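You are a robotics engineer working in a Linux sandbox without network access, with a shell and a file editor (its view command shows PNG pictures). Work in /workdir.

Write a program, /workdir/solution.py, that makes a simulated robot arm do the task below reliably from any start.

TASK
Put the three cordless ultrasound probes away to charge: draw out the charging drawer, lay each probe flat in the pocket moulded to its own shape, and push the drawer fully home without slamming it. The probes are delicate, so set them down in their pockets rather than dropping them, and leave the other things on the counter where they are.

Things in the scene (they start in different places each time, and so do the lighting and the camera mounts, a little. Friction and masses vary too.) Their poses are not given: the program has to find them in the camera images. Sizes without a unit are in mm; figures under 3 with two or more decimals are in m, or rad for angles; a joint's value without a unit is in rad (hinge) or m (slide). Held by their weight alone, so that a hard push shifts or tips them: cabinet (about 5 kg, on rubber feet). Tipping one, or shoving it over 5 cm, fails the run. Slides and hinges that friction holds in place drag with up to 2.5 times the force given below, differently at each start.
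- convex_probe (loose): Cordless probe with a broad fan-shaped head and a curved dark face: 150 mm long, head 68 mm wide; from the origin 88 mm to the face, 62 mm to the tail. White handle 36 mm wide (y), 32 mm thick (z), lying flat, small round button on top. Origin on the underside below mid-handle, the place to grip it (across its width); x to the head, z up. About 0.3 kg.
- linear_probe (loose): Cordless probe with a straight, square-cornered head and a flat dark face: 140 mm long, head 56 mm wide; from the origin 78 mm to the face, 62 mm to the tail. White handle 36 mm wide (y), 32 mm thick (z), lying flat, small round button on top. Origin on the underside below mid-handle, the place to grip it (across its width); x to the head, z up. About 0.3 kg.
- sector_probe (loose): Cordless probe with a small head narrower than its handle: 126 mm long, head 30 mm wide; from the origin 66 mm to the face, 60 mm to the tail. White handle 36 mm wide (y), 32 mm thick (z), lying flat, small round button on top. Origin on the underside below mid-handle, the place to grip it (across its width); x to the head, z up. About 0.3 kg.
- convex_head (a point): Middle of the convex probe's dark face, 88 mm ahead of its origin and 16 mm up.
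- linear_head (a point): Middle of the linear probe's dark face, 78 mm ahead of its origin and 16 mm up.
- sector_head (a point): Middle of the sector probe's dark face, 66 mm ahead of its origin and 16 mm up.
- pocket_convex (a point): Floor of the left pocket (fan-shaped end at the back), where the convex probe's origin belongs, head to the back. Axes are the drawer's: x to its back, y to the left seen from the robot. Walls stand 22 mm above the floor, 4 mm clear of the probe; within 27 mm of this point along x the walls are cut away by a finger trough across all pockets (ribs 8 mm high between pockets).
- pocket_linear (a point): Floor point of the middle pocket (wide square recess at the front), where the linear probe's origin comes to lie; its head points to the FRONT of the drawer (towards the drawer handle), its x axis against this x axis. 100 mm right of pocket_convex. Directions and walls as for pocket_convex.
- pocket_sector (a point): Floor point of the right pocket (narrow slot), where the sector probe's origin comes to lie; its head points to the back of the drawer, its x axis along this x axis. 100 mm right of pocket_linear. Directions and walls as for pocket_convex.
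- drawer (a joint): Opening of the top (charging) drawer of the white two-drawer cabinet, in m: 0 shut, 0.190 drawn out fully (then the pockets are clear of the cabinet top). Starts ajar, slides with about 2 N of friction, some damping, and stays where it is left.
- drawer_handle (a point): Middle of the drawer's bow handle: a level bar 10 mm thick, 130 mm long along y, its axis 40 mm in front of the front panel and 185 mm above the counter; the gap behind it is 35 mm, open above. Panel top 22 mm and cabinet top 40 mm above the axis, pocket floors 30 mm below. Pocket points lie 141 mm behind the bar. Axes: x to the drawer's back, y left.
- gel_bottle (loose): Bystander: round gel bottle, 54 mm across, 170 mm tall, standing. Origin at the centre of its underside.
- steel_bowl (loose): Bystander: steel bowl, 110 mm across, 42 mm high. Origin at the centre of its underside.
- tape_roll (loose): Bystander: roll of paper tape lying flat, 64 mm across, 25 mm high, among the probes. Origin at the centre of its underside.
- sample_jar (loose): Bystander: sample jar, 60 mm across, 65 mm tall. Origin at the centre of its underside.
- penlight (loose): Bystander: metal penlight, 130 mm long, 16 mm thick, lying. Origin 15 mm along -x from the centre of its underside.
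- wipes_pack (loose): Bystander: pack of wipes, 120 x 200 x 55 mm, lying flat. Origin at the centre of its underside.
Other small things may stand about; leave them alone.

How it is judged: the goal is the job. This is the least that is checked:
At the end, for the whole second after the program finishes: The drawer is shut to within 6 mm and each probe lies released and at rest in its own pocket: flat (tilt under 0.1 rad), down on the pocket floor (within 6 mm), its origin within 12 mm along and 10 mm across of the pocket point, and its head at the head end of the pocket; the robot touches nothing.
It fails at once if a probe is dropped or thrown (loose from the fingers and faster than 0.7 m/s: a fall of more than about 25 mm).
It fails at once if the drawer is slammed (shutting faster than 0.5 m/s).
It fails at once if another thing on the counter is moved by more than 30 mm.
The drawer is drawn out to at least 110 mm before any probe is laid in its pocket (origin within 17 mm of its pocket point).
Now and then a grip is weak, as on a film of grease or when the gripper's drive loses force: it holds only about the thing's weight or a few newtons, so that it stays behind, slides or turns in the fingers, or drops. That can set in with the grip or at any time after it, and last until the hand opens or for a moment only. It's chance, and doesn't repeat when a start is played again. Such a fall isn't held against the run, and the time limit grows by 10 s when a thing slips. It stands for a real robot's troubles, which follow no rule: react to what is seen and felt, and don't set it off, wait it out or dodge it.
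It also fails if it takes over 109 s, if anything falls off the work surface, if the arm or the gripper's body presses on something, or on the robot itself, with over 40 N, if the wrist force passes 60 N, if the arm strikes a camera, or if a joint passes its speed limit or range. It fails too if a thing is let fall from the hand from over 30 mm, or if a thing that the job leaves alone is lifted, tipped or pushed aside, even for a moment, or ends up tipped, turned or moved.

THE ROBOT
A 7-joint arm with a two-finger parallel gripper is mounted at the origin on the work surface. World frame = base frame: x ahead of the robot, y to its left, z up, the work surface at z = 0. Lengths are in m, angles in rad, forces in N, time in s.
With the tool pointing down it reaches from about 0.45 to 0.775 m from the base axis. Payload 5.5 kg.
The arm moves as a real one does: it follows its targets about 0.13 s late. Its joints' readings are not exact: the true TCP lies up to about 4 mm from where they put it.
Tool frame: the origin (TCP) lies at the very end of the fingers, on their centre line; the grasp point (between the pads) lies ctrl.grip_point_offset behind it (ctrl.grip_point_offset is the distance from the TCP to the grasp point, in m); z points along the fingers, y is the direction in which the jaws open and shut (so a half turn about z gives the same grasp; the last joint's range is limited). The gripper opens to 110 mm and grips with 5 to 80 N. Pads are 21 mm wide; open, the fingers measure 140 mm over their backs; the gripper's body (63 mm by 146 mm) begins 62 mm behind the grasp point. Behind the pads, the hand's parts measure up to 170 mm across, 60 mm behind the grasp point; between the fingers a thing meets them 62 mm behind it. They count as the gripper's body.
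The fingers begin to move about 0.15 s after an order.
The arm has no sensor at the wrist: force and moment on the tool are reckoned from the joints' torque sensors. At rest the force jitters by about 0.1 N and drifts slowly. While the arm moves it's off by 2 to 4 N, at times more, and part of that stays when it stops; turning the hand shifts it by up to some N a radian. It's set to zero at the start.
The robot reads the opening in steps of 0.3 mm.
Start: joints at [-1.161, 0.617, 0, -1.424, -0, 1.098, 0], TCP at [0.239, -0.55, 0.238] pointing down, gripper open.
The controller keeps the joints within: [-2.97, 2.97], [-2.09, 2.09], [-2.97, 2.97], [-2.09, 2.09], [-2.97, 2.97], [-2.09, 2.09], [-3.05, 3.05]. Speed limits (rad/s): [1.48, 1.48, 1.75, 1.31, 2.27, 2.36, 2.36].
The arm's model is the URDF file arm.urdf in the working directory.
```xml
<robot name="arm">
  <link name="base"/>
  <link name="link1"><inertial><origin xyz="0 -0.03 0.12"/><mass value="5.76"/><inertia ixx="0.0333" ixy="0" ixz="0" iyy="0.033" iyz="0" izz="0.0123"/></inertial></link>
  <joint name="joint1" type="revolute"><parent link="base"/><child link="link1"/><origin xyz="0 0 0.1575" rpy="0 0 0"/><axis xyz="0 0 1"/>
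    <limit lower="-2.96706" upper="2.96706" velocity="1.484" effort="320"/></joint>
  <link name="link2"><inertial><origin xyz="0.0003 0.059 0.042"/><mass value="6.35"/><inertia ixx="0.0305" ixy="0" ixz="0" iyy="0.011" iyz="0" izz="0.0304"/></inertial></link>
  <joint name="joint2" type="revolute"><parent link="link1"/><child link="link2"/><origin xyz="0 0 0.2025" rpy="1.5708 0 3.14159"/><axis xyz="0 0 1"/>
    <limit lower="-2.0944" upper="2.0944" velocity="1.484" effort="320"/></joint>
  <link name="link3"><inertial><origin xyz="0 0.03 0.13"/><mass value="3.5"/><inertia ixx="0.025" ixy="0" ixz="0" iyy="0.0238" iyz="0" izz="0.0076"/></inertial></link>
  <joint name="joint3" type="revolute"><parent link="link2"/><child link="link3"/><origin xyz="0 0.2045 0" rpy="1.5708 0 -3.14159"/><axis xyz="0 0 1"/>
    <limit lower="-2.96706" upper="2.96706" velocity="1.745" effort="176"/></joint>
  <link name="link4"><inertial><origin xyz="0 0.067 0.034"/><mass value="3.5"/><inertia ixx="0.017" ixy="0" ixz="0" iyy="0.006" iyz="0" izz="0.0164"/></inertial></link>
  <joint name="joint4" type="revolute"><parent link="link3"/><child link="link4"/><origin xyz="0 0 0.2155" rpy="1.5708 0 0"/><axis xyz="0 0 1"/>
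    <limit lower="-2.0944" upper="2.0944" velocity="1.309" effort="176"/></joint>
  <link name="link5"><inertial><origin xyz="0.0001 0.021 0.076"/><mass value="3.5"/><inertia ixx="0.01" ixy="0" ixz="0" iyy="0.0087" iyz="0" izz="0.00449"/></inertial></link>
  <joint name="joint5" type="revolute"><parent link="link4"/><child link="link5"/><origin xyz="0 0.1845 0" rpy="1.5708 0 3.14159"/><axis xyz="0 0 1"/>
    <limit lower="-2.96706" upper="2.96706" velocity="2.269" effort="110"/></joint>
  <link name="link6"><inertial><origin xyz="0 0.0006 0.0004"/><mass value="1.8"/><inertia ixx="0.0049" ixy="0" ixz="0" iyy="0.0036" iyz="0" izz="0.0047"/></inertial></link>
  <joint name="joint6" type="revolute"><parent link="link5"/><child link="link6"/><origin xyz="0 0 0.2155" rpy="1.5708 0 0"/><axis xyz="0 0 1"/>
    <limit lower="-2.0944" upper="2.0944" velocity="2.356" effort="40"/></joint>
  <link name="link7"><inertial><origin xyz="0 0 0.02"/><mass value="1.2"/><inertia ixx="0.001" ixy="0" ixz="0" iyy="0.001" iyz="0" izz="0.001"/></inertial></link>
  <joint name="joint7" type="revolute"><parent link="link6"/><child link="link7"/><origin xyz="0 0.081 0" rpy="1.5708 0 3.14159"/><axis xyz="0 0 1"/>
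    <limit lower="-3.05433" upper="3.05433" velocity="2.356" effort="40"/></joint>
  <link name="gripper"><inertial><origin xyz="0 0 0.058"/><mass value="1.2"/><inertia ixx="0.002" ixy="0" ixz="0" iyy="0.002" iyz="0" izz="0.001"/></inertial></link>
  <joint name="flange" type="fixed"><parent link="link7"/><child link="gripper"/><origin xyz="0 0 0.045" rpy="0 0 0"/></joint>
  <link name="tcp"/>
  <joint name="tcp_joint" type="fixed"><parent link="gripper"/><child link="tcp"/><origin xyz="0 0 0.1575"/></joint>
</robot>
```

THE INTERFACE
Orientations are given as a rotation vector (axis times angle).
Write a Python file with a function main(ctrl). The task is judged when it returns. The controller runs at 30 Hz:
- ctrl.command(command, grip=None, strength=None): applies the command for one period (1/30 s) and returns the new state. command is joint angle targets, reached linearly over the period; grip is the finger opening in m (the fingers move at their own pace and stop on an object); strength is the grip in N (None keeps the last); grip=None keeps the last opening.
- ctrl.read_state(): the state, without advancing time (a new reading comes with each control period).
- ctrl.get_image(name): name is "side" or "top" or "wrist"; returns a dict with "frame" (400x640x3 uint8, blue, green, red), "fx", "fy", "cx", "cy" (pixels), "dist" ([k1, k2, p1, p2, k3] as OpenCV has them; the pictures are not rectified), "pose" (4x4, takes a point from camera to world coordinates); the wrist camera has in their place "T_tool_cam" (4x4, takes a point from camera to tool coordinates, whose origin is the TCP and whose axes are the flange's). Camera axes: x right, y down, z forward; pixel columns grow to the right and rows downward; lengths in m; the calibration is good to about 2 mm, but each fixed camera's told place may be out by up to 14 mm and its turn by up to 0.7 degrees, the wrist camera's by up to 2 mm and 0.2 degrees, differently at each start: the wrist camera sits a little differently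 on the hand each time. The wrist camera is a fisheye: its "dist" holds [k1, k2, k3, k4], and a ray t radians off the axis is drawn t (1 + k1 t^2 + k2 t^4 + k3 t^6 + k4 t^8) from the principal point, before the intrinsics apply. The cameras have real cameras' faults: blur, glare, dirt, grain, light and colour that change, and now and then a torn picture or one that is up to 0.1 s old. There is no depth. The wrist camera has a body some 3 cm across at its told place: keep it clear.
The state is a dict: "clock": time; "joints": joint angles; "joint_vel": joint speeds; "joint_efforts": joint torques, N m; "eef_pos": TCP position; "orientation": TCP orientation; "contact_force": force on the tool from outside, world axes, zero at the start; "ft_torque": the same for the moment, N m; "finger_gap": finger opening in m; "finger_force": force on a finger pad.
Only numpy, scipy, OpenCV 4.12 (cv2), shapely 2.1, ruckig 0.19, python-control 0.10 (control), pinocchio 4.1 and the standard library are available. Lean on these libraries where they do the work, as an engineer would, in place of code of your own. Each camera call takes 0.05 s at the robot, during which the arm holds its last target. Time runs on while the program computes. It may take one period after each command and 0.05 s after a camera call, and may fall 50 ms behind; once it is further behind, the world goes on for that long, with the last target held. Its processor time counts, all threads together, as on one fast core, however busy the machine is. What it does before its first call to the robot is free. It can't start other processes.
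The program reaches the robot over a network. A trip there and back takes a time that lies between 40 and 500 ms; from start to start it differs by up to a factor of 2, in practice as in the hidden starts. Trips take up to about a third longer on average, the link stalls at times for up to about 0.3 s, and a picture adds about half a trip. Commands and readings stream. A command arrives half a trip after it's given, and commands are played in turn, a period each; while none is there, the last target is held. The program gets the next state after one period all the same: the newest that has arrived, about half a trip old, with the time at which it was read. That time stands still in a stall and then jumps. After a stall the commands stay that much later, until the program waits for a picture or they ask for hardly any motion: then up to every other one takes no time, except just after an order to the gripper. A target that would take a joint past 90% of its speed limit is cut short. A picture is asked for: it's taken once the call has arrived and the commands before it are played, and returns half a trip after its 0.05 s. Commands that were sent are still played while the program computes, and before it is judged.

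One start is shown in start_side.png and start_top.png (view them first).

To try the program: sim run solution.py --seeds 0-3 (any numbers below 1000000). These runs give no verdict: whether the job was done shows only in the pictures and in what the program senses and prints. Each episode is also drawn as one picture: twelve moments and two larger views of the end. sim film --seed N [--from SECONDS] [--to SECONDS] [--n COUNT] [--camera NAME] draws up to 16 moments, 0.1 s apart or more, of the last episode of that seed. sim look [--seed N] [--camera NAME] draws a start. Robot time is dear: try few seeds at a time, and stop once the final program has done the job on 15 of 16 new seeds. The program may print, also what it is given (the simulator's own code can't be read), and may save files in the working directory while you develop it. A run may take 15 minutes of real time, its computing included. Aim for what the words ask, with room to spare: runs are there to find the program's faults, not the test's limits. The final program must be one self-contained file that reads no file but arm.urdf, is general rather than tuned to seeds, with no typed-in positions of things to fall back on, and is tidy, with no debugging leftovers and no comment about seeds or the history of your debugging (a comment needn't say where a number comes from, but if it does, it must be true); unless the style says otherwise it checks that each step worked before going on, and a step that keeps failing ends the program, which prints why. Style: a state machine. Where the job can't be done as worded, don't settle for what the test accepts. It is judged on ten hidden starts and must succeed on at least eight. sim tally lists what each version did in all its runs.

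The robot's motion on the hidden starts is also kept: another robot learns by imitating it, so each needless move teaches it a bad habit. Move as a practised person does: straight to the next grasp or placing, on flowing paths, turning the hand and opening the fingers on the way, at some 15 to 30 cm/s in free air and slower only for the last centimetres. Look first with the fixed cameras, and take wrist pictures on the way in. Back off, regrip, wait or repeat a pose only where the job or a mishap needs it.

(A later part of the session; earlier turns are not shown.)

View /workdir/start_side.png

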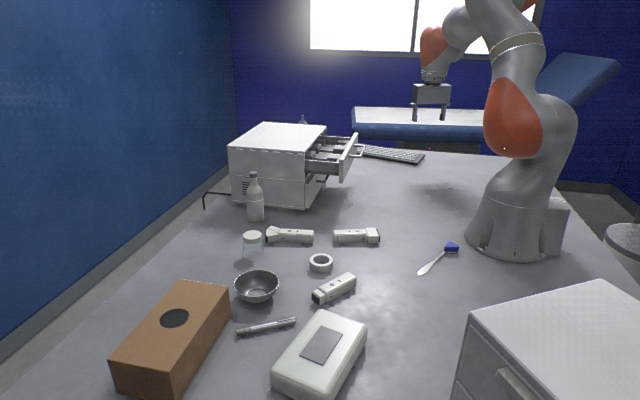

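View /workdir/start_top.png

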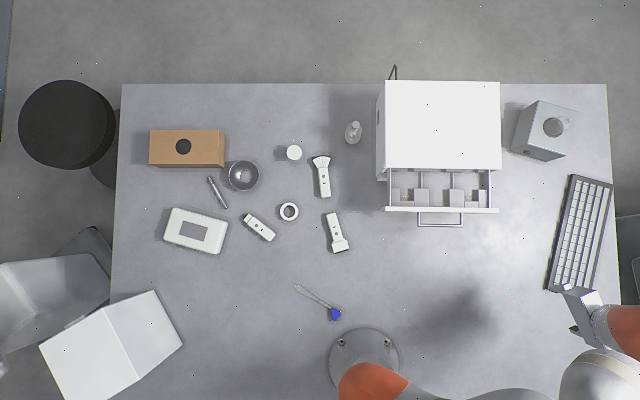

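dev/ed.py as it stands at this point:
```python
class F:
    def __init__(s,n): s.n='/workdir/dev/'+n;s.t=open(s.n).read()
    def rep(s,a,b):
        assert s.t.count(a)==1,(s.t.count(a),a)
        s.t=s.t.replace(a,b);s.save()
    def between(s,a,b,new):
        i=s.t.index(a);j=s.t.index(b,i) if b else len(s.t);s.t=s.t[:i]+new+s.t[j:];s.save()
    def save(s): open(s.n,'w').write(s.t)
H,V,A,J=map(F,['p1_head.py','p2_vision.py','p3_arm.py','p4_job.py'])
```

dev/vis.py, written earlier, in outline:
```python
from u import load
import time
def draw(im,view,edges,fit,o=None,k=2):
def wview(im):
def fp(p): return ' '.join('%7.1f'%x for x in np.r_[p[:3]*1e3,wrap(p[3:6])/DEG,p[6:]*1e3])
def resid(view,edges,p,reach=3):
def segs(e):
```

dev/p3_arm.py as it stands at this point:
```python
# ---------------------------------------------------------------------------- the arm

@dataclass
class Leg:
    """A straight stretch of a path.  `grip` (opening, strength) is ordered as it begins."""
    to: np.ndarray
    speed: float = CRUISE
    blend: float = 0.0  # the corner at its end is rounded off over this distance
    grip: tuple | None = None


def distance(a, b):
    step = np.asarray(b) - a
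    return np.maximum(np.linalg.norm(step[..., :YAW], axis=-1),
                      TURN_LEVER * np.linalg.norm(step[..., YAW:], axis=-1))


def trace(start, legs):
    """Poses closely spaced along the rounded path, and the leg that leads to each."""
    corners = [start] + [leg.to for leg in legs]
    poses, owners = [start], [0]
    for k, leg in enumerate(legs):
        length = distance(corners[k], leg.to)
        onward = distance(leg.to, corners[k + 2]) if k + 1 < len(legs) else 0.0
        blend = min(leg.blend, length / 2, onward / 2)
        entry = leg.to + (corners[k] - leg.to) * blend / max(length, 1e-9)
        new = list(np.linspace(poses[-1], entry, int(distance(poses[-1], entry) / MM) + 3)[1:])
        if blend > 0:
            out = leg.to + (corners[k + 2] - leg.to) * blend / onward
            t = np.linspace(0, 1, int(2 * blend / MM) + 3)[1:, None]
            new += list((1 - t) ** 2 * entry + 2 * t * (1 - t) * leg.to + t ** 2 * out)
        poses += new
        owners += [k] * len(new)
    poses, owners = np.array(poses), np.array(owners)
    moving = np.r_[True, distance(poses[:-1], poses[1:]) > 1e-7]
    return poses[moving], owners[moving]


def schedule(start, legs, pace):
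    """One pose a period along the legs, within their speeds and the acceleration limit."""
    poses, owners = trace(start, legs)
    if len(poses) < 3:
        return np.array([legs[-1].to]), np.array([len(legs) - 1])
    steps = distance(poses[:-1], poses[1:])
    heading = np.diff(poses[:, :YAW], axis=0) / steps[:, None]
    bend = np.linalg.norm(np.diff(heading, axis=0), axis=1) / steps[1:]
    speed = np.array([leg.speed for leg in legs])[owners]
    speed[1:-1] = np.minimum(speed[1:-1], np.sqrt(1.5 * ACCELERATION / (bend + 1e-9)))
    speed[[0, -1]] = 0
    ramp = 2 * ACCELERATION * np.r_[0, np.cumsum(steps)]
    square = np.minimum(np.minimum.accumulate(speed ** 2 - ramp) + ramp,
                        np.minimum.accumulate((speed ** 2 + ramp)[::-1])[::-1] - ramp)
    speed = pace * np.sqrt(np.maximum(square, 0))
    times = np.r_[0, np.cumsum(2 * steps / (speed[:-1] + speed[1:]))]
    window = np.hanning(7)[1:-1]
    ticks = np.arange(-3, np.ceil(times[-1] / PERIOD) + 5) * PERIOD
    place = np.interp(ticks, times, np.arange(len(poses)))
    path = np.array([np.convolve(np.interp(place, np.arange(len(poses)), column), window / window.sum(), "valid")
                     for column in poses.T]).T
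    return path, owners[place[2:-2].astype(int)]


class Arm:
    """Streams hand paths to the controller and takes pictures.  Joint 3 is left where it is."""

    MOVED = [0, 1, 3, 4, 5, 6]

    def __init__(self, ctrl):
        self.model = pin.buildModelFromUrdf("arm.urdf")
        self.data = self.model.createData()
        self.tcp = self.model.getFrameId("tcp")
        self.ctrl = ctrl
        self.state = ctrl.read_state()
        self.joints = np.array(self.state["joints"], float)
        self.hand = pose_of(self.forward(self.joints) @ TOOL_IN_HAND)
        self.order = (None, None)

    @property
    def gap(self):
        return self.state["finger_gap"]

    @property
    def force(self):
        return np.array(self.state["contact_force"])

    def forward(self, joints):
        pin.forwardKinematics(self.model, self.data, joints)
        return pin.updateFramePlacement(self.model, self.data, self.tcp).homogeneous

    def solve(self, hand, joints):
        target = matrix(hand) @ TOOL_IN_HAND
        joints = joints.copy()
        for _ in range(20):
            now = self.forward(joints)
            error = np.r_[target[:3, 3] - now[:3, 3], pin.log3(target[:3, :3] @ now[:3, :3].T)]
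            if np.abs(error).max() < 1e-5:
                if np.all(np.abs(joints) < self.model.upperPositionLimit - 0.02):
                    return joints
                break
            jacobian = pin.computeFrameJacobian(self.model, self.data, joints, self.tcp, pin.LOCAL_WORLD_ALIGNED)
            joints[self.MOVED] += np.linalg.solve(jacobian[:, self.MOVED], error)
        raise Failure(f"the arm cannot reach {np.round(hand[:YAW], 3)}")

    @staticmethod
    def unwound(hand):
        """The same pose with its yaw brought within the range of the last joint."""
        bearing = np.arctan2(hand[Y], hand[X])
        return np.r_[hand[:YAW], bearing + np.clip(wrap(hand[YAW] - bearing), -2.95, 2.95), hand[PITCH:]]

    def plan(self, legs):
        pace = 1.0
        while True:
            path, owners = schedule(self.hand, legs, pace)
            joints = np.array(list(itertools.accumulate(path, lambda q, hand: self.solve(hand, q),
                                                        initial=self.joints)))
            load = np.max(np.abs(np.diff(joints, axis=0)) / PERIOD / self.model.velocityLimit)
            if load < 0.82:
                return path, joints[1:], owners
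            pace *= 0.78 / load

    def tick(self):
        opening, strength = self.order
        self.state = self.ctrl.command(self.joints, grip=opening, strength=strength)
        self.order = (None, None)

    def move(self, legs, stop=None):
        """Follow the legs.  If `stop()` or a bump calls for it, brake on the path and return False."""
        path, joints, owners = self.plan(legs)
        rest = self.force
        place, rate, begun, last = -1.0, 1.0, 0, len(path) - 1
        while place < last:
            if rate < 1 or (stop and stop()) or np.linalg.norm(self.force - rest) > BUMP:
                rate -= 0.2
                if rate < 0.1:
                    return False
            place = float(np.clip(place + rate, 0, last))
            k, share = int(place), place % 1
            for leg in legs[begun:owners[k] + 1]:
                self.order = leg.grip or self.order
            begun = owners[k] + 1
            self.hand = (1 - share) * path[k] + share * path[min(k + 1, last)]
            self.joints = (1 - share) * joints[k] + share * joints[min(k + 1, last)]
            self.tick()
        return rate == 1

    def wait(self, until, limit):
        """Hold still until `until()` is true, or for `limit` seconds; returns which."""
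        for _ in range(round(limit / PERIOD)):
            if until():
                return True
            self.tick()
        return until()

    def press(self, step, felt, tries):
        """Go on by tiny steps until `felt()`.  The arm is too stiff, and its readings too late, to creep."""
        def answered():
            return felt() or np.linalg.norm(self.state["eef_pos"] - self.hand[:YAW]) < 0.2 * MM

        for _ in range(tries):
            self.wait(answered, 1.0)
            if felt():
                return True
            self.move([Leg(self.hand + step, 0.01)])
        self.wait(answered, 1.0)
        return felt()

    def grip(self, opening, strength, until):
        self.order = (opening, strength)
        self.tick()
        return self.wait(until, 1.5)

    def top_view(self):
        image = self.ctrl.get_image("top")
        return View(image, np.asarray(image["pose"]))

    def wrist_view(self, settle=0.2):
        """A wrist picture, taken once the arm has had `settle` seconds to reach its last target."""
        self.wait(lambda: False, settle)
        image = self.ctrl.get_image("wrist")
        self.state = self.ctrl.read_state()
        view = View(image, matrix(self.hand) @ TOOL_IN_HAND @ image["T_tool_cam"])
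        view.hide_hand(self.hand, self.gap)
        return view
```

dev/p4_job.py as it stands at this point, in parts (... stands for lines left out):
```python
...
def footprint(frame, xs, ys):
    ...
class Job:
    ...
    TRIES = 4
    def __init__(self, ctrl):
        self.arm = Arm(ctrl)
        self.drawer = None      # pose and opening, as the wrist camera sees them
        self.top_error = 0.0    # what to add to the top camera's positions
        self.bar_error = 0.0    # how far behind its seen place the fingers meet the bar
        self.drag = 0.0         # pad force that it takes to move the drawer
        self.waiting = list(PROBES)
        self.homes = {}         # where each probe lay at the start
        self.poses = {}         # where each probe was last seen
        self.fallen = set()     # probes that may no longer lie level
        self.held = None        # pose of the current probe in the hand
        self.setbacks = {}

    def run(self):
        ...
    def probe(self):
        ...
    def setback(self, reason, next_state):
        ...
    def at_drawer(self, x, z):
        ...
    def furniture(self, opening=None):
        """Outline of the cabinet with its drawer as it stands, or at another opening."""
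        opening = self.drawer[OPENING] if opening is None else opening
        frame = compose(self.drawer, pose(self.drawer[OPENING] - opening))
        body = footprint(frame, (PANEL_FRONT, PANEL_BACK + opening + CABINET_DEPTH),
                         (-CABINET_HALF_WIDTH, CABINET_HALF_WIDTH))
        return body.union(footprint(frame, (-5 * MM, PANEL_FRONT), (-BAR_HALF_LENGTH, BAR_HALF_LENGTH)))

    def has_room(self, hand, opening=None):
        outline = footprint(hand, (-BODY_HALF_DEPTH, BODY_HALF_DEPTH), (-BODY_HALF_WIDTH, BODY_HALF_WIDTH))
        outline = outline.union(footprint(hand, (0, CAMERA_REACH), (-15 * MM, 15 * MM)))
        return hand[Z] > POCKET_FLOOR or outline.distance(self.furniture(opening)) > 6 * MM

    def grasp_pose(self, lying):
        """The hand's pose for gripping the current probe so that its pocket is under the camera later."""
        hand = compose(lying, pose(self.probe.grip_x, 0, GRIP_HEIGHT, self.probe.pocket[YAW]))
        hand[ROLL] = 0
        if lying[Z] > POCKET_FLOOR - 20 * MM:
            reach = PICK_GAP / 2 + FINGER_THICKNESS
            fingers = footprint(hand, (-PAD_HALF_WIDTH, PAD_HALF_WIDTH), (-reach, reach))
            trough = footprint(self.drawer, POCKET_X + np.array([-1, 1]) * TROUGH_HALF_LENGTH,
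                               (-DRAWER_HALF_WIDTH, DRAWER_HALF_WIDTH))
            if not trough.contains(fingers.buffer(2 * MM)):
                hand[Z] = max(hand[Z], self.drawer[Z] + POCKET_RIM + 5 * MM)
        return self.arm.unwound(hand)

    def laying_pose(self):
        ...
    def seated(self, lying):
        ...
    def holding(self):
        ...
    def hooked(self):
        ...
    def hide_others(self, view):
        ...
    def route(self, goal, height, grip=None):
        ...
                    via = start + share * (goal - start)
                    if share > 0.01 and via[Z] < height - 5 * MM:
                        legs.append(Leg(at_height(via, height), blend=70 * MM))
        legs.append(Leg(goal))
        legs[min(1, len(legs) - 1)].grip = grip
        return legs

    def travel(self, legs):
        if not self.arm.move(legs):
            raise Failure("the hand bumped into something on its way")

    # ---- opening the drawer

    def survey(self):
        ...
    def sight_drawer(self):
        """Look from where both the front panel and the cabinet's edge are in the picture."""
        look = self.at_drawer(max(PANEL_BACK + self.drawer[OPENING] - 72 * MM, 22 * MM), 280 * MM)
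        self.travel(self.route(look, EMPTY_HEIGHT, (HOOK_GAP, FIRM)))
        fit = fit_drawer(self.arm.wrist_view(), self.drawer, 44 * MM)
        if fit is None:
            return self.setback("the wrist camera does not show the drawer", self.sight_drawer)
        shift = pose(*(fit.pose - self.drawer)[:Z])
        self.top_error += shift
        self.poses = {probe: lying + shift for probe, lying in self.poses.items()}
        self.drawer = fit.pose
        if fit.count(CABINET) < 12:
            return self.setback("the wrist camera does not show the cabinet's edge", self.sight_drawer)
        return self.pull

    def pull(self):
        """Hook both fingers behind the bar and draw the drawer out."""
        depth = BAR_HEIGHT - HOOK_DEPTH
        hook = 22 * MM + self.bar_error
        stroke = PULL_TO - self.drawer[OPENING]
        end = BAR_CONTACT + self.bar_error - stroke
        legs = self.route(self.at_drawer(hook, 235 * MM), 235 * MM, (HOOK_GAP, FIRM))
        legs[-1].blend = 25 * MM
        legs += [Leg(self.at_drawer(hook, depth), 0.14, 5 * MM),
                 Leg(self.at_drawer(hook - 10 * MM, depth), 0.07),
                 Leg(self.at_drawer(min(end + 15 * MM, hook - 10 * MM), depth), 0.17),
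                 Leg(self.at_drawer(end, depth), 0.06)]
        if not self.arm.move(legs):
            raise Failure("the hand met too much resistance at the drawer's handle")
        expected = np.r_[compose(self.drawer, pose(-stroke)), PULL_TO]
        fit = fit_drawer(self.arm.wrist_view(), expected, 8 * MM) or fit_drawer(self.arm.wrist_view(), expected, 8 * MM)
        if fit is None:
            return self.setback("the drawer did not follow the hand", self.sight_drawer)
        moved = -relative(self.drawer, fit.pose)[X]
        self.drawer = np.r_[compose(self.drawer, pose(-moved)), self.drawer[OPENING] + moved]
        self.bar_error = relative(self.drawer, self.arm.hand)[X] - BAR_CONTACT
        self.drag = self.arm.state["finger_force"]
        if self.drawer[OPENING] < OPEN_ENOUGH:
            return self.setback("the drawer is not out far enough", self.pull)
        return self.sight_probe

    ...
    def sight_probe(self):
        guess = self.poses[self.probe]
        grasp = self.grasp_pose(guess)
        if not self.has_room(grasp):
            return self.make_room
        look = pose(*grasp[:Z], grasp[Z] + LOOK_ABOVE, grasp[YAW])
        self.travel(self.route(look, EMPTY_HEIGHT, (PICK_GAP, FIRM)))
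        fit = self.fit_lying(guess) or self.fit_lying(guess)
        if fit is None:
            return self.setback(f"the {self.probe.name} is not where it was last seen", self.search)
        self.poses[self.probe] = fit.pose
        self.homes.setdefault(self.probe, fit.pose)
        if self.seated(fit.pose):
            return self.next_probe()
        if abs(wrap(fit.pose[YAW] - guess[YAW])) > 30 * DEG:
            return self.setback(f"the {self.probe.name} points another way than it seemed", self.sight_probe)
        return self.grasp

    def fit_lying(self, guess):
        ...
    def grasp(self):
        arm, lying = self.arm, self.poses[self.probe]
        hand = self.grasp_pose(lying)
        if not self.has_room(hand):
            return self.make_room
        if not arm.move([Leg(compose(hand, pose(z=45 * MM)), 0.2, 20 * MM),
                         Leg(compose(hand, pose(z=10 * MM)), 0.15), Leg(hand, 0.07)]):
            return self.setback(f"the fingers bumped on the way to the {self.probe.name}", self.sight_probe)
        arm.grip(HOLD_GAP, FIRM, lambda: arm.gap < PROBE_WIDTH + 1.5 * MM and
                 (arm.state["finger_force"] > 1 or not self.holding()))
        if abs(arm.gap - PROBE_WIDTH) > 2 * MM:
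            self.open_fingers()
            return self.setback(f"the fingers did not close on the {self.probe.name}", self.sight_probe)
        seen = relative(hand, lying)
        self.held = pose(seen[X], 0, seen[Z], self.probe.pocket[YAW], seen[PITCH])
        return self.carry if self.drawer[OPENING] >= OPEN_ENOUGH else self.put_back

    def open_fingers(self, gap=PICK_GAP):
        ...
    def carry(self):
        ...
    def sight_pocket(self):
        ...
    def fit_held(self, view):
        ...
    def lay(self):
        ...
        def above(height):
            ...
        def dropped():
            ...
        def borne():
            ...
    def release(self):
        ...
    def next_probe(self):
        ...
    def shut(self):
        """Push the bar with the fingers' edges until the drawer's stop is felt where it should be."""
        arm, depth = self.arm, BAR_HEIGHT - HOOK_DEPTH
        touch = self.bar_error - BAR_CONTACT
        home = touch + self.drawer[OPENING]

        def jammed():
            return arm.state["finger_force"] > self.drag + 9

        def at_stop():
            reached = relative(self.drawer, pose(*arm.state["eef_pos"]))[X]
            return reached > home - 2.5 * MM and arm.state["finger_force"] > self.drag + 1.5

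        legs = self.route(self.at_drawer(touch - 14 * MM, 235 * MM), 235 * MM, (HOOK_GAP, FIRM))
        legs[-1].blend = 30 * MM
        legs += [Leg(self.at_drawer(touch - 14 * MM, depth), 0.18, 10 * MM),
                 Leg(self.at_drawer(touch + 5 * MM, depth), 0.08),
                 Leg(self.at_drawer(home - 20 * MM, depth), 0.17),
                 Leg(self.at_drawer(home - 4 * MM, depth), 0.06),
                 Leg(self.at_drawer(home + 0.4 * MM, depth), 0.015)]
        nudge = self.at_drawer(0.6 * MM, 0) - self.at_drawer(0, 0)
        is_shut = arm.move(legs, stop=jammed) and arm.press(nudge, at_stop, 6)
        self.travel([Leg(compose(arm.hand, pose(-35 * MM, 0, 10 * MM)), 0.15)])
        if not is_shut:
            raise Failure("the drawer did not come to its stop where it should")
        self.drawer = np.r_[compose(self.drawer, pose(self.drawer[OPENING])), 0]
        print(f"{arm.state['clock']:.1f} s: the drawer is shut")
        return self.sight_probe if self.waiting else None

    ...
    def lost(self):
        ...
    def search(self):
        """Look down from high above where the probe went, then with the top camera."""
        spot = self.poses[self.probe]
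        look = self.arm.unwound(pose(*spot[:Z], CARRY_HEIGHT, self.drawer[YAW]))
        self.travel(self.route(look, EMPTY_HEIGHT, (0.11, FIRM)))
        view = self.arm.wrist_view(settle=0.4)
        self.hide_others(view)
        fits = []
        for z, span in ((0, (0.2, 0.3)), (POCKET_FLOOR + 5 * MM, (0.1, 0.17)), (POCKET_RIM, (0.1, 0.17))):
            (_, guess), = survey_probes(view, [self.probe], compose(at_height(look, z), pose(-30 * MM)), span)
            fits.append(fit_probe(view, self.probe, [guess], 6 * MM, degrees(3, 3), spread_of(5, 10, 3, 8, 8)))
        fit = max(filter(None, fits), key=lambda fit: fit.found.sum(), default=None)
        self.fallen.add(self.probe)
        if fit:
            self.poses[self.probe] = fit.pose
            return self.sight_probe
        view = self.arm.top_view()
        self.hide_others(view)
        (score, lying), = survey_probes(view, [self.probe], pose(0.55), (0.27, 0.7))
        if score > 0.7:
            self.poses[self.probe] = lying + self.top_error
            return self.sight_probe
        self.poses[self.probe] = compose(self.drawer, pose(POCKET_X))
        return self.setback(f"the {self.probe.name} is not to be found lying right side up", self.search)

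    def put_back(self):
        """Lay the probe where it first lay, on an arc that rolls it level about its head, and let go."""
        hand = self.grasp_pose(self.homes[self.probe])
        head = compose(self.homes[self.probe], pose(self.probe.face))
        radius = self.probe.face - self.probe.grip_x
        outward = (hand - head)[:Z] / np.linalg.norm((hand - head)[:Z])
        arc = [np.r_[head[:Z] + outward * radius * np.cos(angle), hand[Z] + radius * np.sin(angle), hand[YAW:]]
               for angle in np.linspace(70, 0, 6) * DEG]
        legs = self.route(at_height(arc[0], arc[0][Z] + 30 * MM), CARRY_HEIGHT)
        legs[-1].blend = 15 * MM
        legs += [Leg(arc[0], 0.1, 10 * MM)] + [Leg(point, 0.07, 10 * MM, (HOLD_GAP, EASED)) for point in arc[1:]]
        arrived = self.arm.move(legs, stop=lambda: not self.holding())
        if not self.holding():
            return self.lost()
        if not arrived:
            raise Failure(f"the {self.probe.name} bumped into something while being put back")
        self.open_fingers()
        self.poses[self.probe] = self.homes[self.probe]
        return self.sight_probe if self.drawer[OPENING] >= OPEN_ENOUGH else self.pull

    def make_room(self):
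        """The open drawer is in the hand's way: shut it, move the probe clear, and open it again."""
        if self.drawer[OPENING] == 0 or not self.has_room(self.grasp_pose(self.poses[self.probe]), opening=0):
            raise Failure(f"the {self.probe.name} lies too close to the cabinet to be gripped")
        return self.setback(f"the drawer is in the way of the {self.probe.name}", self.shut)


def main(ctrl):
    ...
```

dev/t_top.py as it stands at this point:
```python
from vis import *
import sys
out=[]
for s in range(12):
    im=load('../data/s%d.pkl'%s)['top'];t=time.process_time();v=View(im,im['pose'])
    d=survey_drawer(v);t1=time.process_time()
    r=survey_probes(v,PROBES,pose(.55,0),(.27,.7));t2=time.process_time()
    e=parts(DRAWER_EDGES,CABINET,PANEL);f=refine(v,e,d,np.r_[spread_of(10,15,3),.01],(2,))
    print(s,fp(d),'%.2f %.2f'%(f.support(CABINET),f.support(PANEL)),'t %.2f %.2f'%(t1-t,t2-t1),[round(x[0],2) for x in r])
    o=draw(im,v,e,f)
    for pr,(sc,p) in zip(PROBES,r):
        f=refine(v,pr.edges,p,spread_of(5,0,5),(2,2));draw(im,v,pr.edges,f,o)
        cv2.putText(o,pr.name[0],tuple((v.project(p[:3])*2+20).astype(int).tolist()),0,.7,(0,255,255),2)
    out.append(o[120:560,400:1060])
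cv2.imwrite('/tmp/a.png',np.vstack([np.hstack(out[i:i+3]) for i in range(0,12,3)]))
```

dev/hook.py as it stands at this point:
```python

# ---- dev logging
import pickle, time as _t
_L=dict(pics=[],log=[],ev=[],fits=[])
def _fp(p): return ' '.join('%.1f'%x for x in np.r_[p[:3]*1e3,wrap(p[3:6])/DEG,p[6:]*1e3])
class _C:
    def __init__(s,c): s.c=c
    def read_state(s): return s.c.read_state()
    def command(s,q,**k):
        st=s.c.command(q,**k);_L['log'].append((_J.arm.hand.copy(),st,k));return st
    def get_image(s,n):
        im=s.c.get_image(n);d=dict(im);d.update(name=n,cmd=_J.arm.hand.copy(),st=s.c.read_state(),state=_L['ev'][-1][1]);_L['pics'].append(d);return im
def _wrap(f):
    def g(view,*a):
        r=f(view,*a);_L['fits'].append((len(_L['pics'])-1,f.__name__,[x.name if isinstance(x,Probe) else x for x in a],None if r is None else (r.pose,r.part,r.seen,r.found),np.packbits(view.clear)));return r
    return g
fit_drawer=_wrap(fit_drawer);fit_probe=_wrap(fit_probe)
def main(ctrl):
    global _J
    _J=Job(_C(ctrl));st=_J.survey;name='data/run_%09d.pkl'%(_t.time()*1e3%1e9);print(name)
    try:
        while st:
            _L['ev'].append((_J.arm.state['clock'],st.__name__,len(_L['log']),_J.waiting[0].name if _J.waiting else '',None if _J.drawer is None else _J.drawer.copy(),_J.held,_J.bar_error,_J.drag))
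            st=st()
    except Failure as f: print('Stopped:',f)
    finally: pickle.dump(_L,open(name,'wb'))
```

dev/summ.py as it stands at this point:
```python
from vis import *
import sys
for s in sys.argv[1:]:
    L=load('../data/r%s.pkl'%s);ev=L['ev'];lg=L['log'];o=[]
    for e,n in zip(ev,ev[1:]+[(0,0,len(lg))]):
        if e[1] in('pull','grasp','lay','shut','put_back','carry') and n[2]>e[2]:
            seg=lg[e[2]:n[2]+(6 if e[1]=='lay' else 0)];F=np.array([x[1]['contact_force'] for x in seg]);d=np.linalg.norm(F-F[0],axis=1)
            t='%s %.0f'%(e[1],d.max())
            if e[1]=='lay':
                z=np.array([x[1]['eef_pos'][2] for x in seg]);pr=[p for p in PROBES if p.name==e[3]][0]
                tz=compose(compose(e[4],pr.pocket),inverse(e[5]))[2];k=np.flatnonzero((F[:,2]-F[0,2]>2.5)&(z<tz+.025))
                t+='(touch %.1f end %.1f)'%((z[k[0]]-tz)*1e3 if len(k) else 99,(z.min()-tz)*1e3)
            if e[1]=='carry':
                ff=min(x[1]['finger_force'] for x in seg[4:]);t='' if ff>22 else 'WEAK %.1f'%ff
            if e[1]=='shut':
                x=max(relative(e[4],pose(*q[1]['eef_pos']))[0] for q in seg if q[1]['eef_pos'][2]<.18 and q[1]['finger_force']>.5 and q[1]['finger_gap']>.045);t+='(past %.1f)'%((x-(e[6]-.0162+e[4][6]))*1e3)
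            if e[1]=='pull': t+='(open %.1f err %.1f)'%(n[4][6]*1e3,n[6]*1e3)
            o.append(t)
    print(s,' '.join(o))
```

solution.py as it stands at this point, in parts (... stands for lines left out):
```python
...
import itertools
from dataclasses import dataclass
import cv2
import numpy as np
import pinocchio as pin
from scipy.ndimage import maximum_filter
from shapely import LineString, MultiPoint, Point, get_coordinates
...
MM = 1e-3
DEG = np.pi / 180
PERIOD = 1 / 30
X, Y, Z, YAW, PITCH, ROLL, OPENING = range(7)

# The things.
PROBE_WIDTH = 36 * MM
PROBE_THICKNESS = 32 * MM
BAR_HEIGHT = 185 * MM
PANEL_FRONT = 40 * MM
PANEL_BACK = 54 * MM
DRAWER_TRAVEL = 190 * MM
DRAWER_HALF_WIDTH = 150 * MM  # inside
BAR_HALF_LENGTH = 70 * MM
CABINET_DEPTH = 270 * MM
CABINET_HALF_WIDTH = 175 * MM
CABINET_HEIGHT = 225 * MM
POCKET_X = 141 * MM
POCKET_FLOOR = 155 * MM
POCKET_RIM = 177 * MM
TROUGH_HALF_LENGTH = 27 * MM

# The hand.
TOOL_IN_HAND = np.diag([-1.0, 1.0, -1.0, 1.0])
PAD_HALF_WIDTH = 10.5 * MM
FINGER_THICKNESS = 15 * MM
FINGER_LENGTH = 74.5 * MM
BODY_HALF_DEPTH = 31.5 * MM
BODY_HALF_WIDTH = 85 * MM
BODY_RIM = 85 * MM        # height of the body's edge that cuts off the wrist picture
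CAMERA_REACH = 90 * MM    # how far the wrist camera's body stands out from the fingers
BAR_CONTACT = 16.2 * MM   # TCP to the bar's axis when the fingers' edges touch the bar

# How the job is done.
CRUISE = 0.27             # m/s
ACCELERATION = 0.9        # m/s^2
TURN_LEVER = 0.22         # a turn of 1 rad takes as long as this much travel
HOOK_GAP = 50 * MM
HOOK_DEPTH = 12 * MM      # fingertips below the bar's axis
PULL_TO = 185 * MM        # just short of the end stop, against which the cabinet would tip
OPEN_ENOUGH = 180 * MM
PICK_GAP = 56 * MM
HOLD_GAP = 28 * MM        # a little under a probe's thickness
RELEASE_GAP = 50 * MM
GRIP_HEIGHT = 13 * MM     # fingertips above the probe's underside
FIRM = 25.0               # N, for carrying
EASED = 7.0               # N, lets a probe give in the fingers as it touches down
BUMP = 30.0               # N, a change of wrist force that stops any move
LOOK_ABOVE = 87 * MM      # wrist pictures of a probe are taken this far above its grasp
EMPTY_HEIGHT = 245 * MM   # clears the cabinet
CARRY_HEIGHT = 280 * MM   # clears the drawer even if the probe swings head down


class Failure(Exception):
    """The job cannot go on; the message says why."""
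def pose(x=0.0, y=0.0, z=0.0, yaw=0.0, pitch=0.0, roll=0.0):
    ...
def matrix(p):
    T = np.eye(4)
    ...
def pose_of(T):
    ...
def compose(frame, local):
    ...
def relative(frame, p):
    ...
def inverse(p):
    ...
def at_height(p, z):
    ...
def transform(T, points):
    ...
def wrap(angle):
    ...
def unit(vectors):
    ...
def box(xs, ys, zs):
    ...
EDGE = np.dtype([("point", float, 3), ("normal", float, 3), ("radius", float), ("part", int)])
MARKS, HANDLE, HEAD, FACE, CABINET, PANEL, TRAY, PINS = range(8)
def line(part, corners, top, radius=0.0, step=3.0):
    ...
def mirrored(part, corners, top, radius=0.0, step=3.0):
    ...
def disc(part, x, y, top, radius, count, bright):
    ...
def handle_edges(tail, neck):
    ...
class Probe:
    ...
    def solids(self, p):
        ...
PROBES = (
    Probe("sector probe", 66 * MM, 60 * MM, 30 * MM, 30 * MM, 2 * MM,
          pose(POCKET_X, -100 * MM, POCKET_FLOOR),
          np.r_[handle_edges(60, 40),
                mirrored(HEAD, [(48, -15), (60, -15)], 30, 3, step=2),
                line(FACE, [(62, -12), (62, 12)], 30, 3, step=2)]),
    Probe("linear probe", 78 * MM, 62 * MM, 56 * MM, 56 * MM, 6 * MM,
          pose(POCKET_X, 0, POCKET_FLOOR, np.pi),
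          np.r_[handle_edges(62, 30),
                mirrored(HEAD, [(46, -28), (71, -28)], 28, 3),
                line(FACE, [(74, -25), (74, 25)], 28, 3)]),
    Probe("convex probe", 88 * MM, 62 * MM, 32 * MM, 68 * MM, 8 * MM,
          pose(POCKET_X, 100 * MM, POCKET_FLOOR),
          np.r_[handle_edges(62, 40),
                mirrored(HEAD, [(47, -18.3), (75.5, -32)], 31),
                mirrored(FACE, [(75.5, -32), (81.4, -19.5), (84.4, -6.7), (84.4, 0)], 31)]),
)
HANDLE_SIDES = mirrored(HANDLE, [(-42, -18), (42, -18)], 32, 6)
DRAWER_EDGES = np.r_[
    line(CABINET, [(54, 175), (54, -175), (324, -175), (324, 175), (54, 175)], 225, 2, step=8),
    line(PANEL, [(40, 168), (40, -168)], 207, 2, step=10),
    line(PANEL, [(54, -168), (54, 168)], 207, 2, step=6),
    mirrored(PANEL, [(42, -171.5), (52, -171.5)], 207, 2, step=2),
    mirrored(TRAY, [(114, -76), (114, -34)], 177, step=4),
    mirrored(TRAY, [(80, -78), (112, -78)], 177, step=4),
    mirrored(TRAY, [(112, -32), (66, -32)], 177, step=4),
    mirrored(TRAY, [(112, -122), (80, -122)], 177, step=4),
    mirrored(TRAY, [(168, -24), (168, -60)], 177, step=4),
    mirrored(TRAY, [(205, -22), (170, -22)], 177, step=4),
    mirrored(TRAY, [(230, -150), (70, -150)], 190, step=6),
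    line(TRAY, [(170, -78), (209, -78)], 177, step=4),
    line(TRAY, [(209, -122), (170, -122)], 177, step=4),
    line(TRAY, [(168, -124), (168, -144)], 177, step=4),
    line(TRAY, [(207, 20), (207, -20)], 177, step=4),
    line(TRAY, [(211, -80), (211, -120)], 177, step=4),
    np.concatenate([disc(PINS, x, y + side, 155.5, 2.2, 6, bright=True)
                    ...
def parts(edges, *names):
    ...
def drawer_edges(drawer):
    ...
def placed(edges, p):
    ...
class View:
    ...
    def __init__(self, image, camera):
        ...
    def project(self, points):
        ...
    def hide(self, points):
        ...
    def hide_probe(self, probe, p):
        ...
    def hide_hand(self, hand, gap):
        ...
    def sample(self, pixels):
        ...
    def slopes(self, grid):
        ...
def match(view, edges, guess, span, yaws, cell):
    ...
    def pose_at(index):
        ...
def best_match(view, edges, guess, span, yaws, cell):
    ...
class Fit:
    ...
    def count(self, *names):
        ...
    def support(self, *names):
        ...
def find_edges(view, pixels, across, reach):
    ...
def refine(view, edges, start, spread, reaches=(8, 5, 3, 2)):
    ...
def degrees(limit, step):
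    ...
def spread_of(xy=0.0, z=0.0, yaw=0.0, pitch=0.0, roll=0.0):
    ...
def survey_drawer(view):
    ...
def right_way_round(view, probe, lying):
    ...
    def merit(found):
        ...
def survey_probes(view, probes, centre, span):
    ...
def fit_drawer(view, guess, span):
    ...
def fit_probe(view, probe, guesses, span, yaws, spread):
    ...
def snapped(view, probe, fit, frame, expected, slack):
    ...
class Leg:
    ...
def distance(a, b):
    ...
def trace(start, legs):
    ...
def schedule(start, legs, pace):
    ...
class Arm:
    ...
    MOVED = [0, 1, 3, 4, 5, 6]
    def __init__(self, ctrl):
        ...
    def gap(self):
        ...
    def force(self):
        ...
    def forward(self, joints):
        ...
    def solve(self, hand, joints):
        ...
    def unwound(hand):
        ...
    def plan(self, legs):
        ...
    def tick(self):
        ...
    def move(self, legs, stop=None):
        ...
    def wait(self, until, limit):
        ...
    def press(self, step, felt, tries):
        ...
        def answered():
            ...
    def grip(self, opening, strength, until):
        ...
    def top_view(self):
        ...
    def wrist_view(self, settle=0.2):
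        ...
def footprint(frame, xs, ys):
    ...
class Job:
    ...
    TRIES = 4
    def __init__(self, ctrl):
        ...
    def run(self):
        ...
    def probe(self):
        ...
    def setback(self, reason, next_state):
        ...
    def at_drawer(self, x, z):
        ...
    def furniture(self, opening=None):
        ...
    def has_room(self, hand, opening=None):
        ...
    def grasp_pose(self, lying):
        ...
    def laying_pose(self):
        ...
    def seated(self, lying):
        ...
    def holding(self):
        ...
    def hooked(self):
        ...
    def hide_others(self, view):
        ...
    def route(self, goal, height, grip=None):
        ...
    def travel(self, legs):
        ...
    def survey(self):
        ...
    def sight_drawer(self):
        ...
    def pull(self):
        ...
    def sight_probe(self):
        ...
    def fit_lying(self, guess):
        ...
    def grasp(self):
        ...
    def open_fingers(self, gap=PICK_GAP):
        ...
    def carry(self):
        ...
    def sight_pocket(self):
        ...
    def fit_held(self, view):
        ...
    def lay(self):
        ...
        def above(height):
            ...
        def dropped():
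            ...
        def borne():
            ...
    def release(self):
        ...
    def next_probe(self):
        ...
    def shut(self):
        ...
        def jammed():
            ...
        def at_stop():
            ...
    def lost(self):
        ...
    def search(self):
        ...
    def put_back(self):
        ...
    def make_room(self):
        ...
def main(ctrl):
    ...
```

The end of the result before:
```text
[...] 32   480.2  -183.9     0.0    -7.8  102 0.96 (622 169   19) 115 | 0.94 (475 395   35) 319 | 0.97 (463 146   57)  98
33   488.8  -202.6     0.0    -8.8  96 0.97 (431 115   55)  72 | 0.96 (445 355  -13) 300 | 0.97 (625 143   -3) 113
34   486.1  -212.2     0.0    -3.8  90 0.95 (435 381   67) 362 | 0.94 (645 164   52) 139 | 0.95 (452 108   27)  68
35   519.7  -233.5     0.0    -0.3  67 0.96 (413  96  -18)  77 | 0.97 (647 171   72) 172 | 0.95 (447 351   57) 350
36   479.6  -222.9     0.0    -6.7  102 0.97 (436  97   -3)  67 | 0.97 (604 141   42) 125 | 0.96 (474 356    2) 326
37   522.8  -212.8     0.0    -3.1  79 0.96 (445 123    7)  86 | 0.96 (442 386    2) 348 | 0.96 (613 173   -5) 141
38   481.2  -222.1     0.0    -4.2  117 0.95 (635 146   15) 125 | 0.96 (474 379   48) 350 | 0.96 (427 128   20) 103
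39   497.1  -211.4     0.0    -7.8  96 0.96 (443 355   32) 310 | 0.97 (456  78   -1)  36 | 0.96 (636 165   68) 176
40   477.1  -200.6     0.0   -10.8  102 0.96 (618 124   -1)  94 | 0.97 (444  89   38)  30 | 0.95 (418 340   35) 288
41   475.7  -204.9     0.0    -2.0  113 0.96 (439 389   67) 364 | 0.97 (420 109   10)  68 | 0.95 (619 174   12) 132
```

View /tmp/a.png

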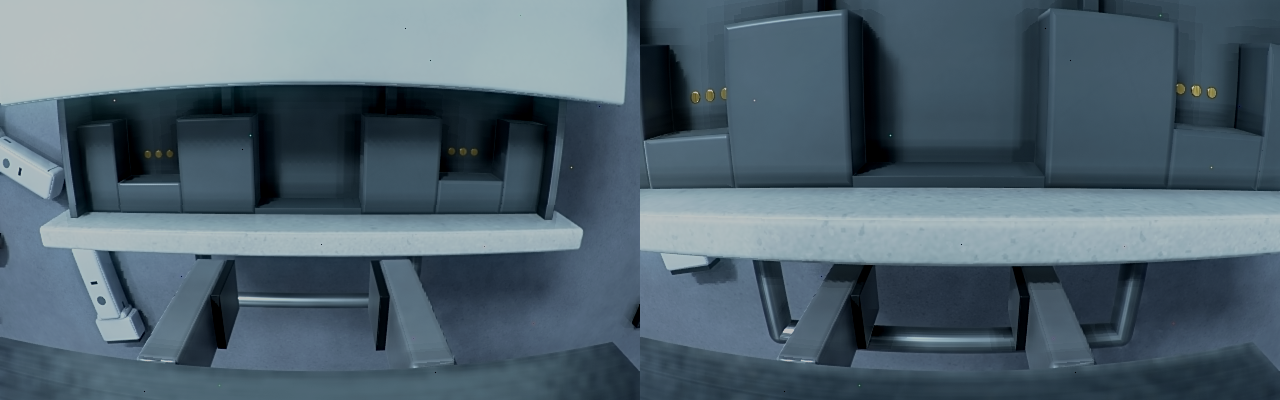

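```bash
cd /workdir/dev; python3 - <<'E'
from ed import *
H.rep("BODY_HALF_WIDTH = 85 * MM\n","BODY_HALF_WIDTH = 73 * MM # the hand's widest part while the fingers are no more than half open\n")
H.rep("BAR_CONTACT = 16.2 * MM   # TCP to the bar's axis when the fingers' edges touch the bar\n","FINGER_EDGE = 11.2 * MM   # TCP to what the fingers' edges touch\nREACH = (0.425, 0.78)     # from the base axis, pointing down\n")
H.rep("BAR_HEIGHT = 185 * MM\n","BAR_HEIGHT = 185 * MM\nBAR_RADIUS = 5 * MM\n")
H.rep("HOOK_DEPTH = 12 * MM      # fingertips below the bar's axis\n","HOOK_X = 22.5 * MM        # the middle of the gap behind the bar\nHOOK_HEIGHT = 173 * MM\nPUSH_HEIGHT = 190 * MM\n")
A.rep("    def plan(self",'''    @staticmethod
    def within_reach(hand):
        radius = np.hypot(hand[X], hand[Y])
        return np.r_[hand[:Z] * np.clip(radius, *REACH) / radius, hand[Z:]]

    def plan(self''')
J.rep("self.bar_error = 0.0    # how far behind its seen place the fingers meet the bar","self.touch_error = 0.0  # how far behind its seen place the fingers meet the drawer")
J.between("        depth = BAR_HEIGHT - HOOK_DEPTH\n        hook","        if not self.arm.move(legs):\n            raise Failure(\"the hand met",'''        hook = HOOK_X + self.touch_error
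        stroke = PULL_TO - self.drawer[OPENING]
        end = BAR_RADIUS + FINGER_EDGE + self.touch_error - stroke
        legs = self.into_handle(HOOK_HEIGHT)
        legs += [Leg(self.at_drawer(max(hook - 10 * MM, end), HOOK_HEIGHT), 0.07),
                 Leg(self.at_drawer(min(end + 15 * MM, max(hook - 10 * MM, end)), HOOK_HEIGHT), 0.17),
                 Leg(self.at_drawer(end, HOOK_HEIGHT), 0.06)]
''')
J.rep("self.bar_error = relative(self.drawer, self.arm.hand)[X] - BAR_CONTACT","self.touch_error = relative(self.drawer, self.arm.hand)[X] - BAR_RADIUS - FINGER_EDGE")
J.rep("    def travel(self",'''    def into_handle(self, depth):
        """Legs that bring the fingertips down to `depth` between the bar and the front panel."""
        x = HOOK_X + self.touch_error
        legs = self.route(self.at_drawer(x, 235 * MM), 235 * MM, (HOOK_GAP, FIRM))
        legs[-1].blend = 25 * MM
        return legs + [Leg(self.at_drawer(x, depth), 0.14, 5 * MM)]

    def travel(self''')
J.rep("72 * MM, 22 * MM), 280 * MM)","72 * MM, HOOK_X), CARRY_HEIGHT)")
J.rep('''        """Push the bar with the fingers' edges until the drawer's stop is felt where it should be."""
        arm, depth = self.arm, BAR_HEIGHT - HOOK_DEPTH
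        touch = self.bar_error - BAR_CONTACT
''','''        """Push the front panel with the fingers' edges until the stop is felt where it should be."""
        arm = self.arm
        touch = PANEL_FRONT - FINGER_EDGE + self.touch_error
''')
J.between("        legs = self.route(self.at_drawer(touch - 14","        nudge =",'''        legs = self.into_handle(PUSH_HEIGHT)
        legs += [Leg(self.at_drawer(touch + 4 * MM, PUSH_HEIGHT), 0.07),
                 Leg(self.at_drawer(home - 20 * MM, PUSH_HEIGHT), 0.17),
                 Leg(self.at_drawer(home - 4 * MM, PUSH_HEIGHT), 0.06),
                 Leg(self.at_drawer(home + 0.3 * MM, PUSH_HEIGHT), 0.015)]
''')
J.rep("self.travel([Leg(compose(arm.hand, pose(-35 * MM, 0, 10 * MM)), 0.15)])","self.travel([Leg(compose(arm.hand, pose(-5 * MM)), 0.15, 3 * MM),\n                     Leg(compose(arm.hand, pose(-20 * MM, 0, 45 * MM)), 0.2)])")
J.between("    def has_room","    def grasp_pose",'''    def clearance(self, hand, opening=None):
        """The level distance between the hand and the cabinet, where they are at one height."""
        body = footprint(hand, (-BODY_HALF_DEPTH, BODY_HALF_DEPTH), (-BODY_HALF_WIDTH, BODY_HALF_WIDTH))
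        camera = footprint(hand, (0, CAMERA_REACH), (-15 * MM, 15 * MM))
        return np.inf if hand[Z] > POCKET_FLOOR else body.union(camera).distance(self.furniture(opening))

''')
J.between("        if not self.has_room(grasp):","        self.travel(self.route(look, EMPTY_HEIGHT, (PICK_GAP",'''        look = self.arm.within_reach(pose(*grasp[:Z], grasp[Z] + LOOK_ABOVE, grasp[YAW]))
        if self.clearance(look) < 2 * ROOM:
            look[Z] = POCKET_FLOOR + 5 * MM if self.clearance(look) else EMPTY_HEIGHT
''')
J.rep("if not self.has_room(hand):","if self.clearance(hand) < ROOM:")
J.rep("not self.has_room(self.grasp_pose(self.poses[self.probe]), opening=0)","self.clearance(self.grasp_pose(self.poses[self.probe]), 0) < ROOM")
H.rep("LOOK_ABOVE =","ROOM = 6 * MM             # the least clearance between the hand and the cabinet\nLOOK_ABOVE =")
J.rep("look = self.arm.unwound(pose(*spot[:Z], CARRY_HEIGHT, self.drawer[YAW]))","look = self.arm.within_reach(self.arm.unwound(pose(*spot[:Z], CARRY_HEIGHT, self.drawer[YAW])))")
J.between("        arc = [np.r_[head","        arrived =",'''        arc = [self.arm.within_reach(np.r_[head[:Z] + outward * radius * np.cos(angle),
                                           hand[Z] + radius * np.sin(angle), hand[YAW:]])
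               for angle in np.linspace(50, 0, 5) * DEG]
        legs = self.route(at_height(arc[0], hand[Z] + radius + 20 * MM), CARRY_HEIGHT)
        legs[-1].blend = 15 * MM
        legs += [Leg(point, 0.1, 10 * MM) for point in arc[:3]]
        legs += [Leg(arc[3], 0.06, 10 * MM, (HOLD_GAP, EASED)), Leg(arc[4], 0.04)]
''')
J.rep("(np.r_[head" if False else "self.bar_error" if "self.bar_error" in J.t else "def put_back","def put_back")
E
sed -i 's/_J.bar_error/_J.touch_error/' hook.py; sed -i 's/(e\[6\]-.0162+e\[4\]\[6\])/(e[6]+.0288+e[4][6])/; s/\[2\]<.18 and q/[2]<.2 and q/' summ.py
cat > paths.py <<'E'
from vis import *
import os;os.chdir('/workdir')
exec(open('dev/p3_arm.py').read()+open('dev/p4_job.py').read())
class C:
    def read_state(s): return dict(joints=np.array([-1.161,.6173,0,-1.4244,0,1.0983,0]),contact_force=np.zeros(3),finger_gap=.036,finger_force=0,clock=0,eef_pos=np.zeros(3))
    def command(s,q,**k): return s.read_state()
def cloud(xs,ys,zs,n=5): return box(*[np.linspace(*a,n) for a in(xs,ys,zs)])
HAND=np.r_[cloud((-.0315,.0315),(-.073,.073),(.072,.16),9),cloud((.06,.09),(-.015,.015),(.12,.15),3)]
FING=cloud((-.011,.011),(-.043,.043),(0,.07))
def bd(P,lo,hi): return np.linalg.norm(np.maximum(np.maximum(lo-P,P-hi),0),axis=-1).min()
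def furn(P,d):
    Q=transform(np.linalg.inv(matrix(d)),P)
    return min(bd(Q,[.054+d[6],-.175,0],[.33+d[6],.175,.225]),bd(Q,[.04,-.172,.11],[.054,.172,.207]),bd(Q,[.05,-.156,.12],[.3,.156,.19]))
def cyl(P,c,r,h): return np.hypot(np.maximum(np.linalg.norm(P[:,:2]-c,axis=1)-r,0),np.maximum(P[:,2]-h,0)).min()
for s in range(42):
    im=load('data/s%d.pkl'%s)['top'];v=View(im,im['pose']);d=survey_drawer(v);r=survey_probes(v,PROBES,pose(.55,0),(.27,.7))
    sc,b=best_match(v,disc(MARKS,0,0,90,26,24,True),compose(d,pose(d[6]+.12,.28)),(.07,.06),[0],.002)
    j=Job(C());j.drawer=d;a=j.arm;res=dict(hand=1,probe=1,bot=1,q4=0)
    def go(legs,P=None,fing=True):
        path,q,_=a.plan(legs);a.hand=path[-1];a.joints=q[-1];res['q4']=max(res['q4'],abs(q[:,3]).max())
        for h in path:
            W=transform(matrix(h),np.r_[HAND,FING] if fing and h[2]<.2 and j.furniture().distance(Point(h[:2]))>0 else HAND);res['hand']=min(res['hand'],furn(W,j.drawer))
            if P is not None: Wp=transform(matrix(h),P);res['probe']=min(res['probe'],furn(Wp,j.drawer));W=np.r_[W,Wp]
            res['bot']=min(res['bot'],cyl(W,b[:2],.027,.13),cyl(W,b[:2],.014,.17))
    go(j.route(j.at_drawer(max(d[6]-.018,.0225),.28),EMPTY_HEIGHT));go(j.into_handle(.173));st=.185-d[6];go([Leg(j.at_drawer(.0162-st,.173))])
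    j.drawer=np.r_[compose(d,pose(-st)),.185]
    for p,(sc,l) in zip(PROBES,r):
        g=j.grasp_pose(l);go(j.route(a.within_reach(at_height(g,.1)),EMPTY_HEIGHT));go([Leg(g)]);j.held=relative(g,l)
        P=np.concatenate([q for q in p.solids(j.held)]);P=(P[:,None]+P[None])/2;P=P.reshape(-1,3)
        L=j.laying_pose();go(j.route(at_height(L,.28),.28),P);go([Leg(L)]);j.waiting.pop(0)
    go(j.into_handle(.19))
    print(s,'bottle',(b[:2]*1e3).round(),{k:round(float(x)*1e3) for k,x in res.items()})
E
python3 paths.py
```

```text
0 bottle [762.  52.] {'hand': 38, 'probe': 43, 'bot': 53, 'q4': 1924}
1 bottle [738.  62.] {'hand': 38, 'probe': 41, 'bot': 80, 'q4': 1965}
2 bottle [783.  21.] {'hand': 38, 'probe': 43, 'bot': 102, 'q4': 1896}
3 bottle [793.  26.] {'hand': 38, 'probe': 42, 'bot': 111, 'q4': 1988}
4 bottle [737.  60.] {'hand': 38, 'probe': 43, 'bot': 61, 'q4': 2018}
5 bottle [743.  60.] {'hand': 36, 'probe': 42, 'bot': 31, 'q4': 2015}
6 bottle [775.  45.] {'hand': 38, 'probe': 43, 'bot': 72, 'q4': 1981}
7 bottle [773.  28.] {'hand': 11, 'probe': 42, 'bot': 89, 'q4': 1950}
8 bottle [785.  14.] {'hand': 38, 'probe': 43, 'bot': 88, 'q4': 1990}
9 bottle [768.  76.] {'hand': 38, 'probe': 42, 'bot': 44, 'q4': 1868}
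10 bottle [775.  53.] {'hand': 38, 'probe': 42, 'bot': 79, 'q4': 1988}
11 bottle [759.  55.] {'hand': 38, 'probe': 26, 'bot': 68, 'q4': 1990}
12 bottle [791.  64.] {'hand': 38, 'probe': 40, 'bot': 70, 'q4': 1930}
13 bottle [789.  65.] {'hand': 38, 'probe': 32, 'bot': 45, 'q4': 1889}
14 bottle [705.  46.] {'hand': 38, 'probe': 41, 'bot': 30, 'q4': 1980}
15 bottle [774.  37.] {'hand': 38, 'probe': 43, 'bot': 71, 'q4': 1929}
16 bottle [773.  24.] {'hand': 38, 'probe': 43, 'bot': 70, 'q4': 2054}
17 bottle [728.  51.] {'hand': 38, 'probe': 42, 'bot': 64, 'q4': 2027}
18 bottle [770.  67.] {'hand': 38, 'probe': 42, 'bot': 76, 'q4': 1956}
19 bottle [812.  37.] {'hand': 38, 'probe': 43, 'bot': 111, 'q4': 1911}
20 bottle [766.  35.] {'hand': 38, 'probe': 42, 'bot': 77, 'q4': 2060}
21 bottle [778. -11.] {'hand': 33, 'probe': 43, 'bot': 101, 'q4': 1887}
22 bottle [776.  69.] {'hand': 38, 'probe': 38, 'bot': 49, 'q4': 1955}
23 bottle [790.  49.] {'hand': 32, 'probe': 43, 'bot': 82, 'q4': 1924}
24 bottle [759.  75.] {'hand': 38, 'probe': 33, 'bot': 54, 'q4': 1978}
25 bottle [764.  40.] {'hand': 38, 'probe': 39, 'bot': 71, 'q4': 2053}
26 bottle [757.  76.] {'hand': 38, 'probe': 43, 'bot': 82, 'q4': 2005}
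27 bottle [809.  40.] {'hand': 38, 'probe': 32, 'bot': 83, 'q4': 1931}
28 bottle [788.  32.] {'hand': 38, 'probe': 43, 'bot': 99, 'q4': 1986}
29 bottle [764.  78.] {'hand': 38, 'probe': 43, 'bot': 78, 'q4': 2061}
30 bottle [771.  68.] {'hand': 38, 'probe': 21, 'bot': 47, 'q4': 1971}
31 bottle [760.  74.] {'hand': 38, 'probe': 43, 'bot': 54, 'q4': 2000}
32 bottle [744.  63.] {'hand': 38, 'probe': 42, 'bot': 55, 'q4': 1951}
33 bottle [757.  49.] {'hand': 38, 'probe': 40, 'bot': 33, 'q4': 1989}
34 bottle [779.  61.] {'hand': 38, 'probe': 42, 'bot': 69, 'q4': 1973}
35 bottle [766.  29.] {'hand': 38, 'probe': 42, 'bot': 76, 'q4': 2050}
36 bottle [794.  68.] {'hand': 38, 'probe': 43, 'bot': 101, 'q4': 1985}
37 bottle [755.  49.] {'hand': 38, 'probe': 39, 'bot': 49, 'q4': 1945}
38 bottle [707.  70.] {'hand': 38, 'probe': 42, 'bot': 0, 'q4': 1969}
39 bottle [801.  20.] {'hand': 31, 'probe': 42, 'bot': 116, 'q4': 1961}
40 bottle [755.  29.] {'hand': 25, 'probe': 43, 'bot': 63, 'q4': 1988}
41 bottle [688.   8.] {'hand': 38, 'probe': 41, 'bot': 55, 'q4': 2044}
```

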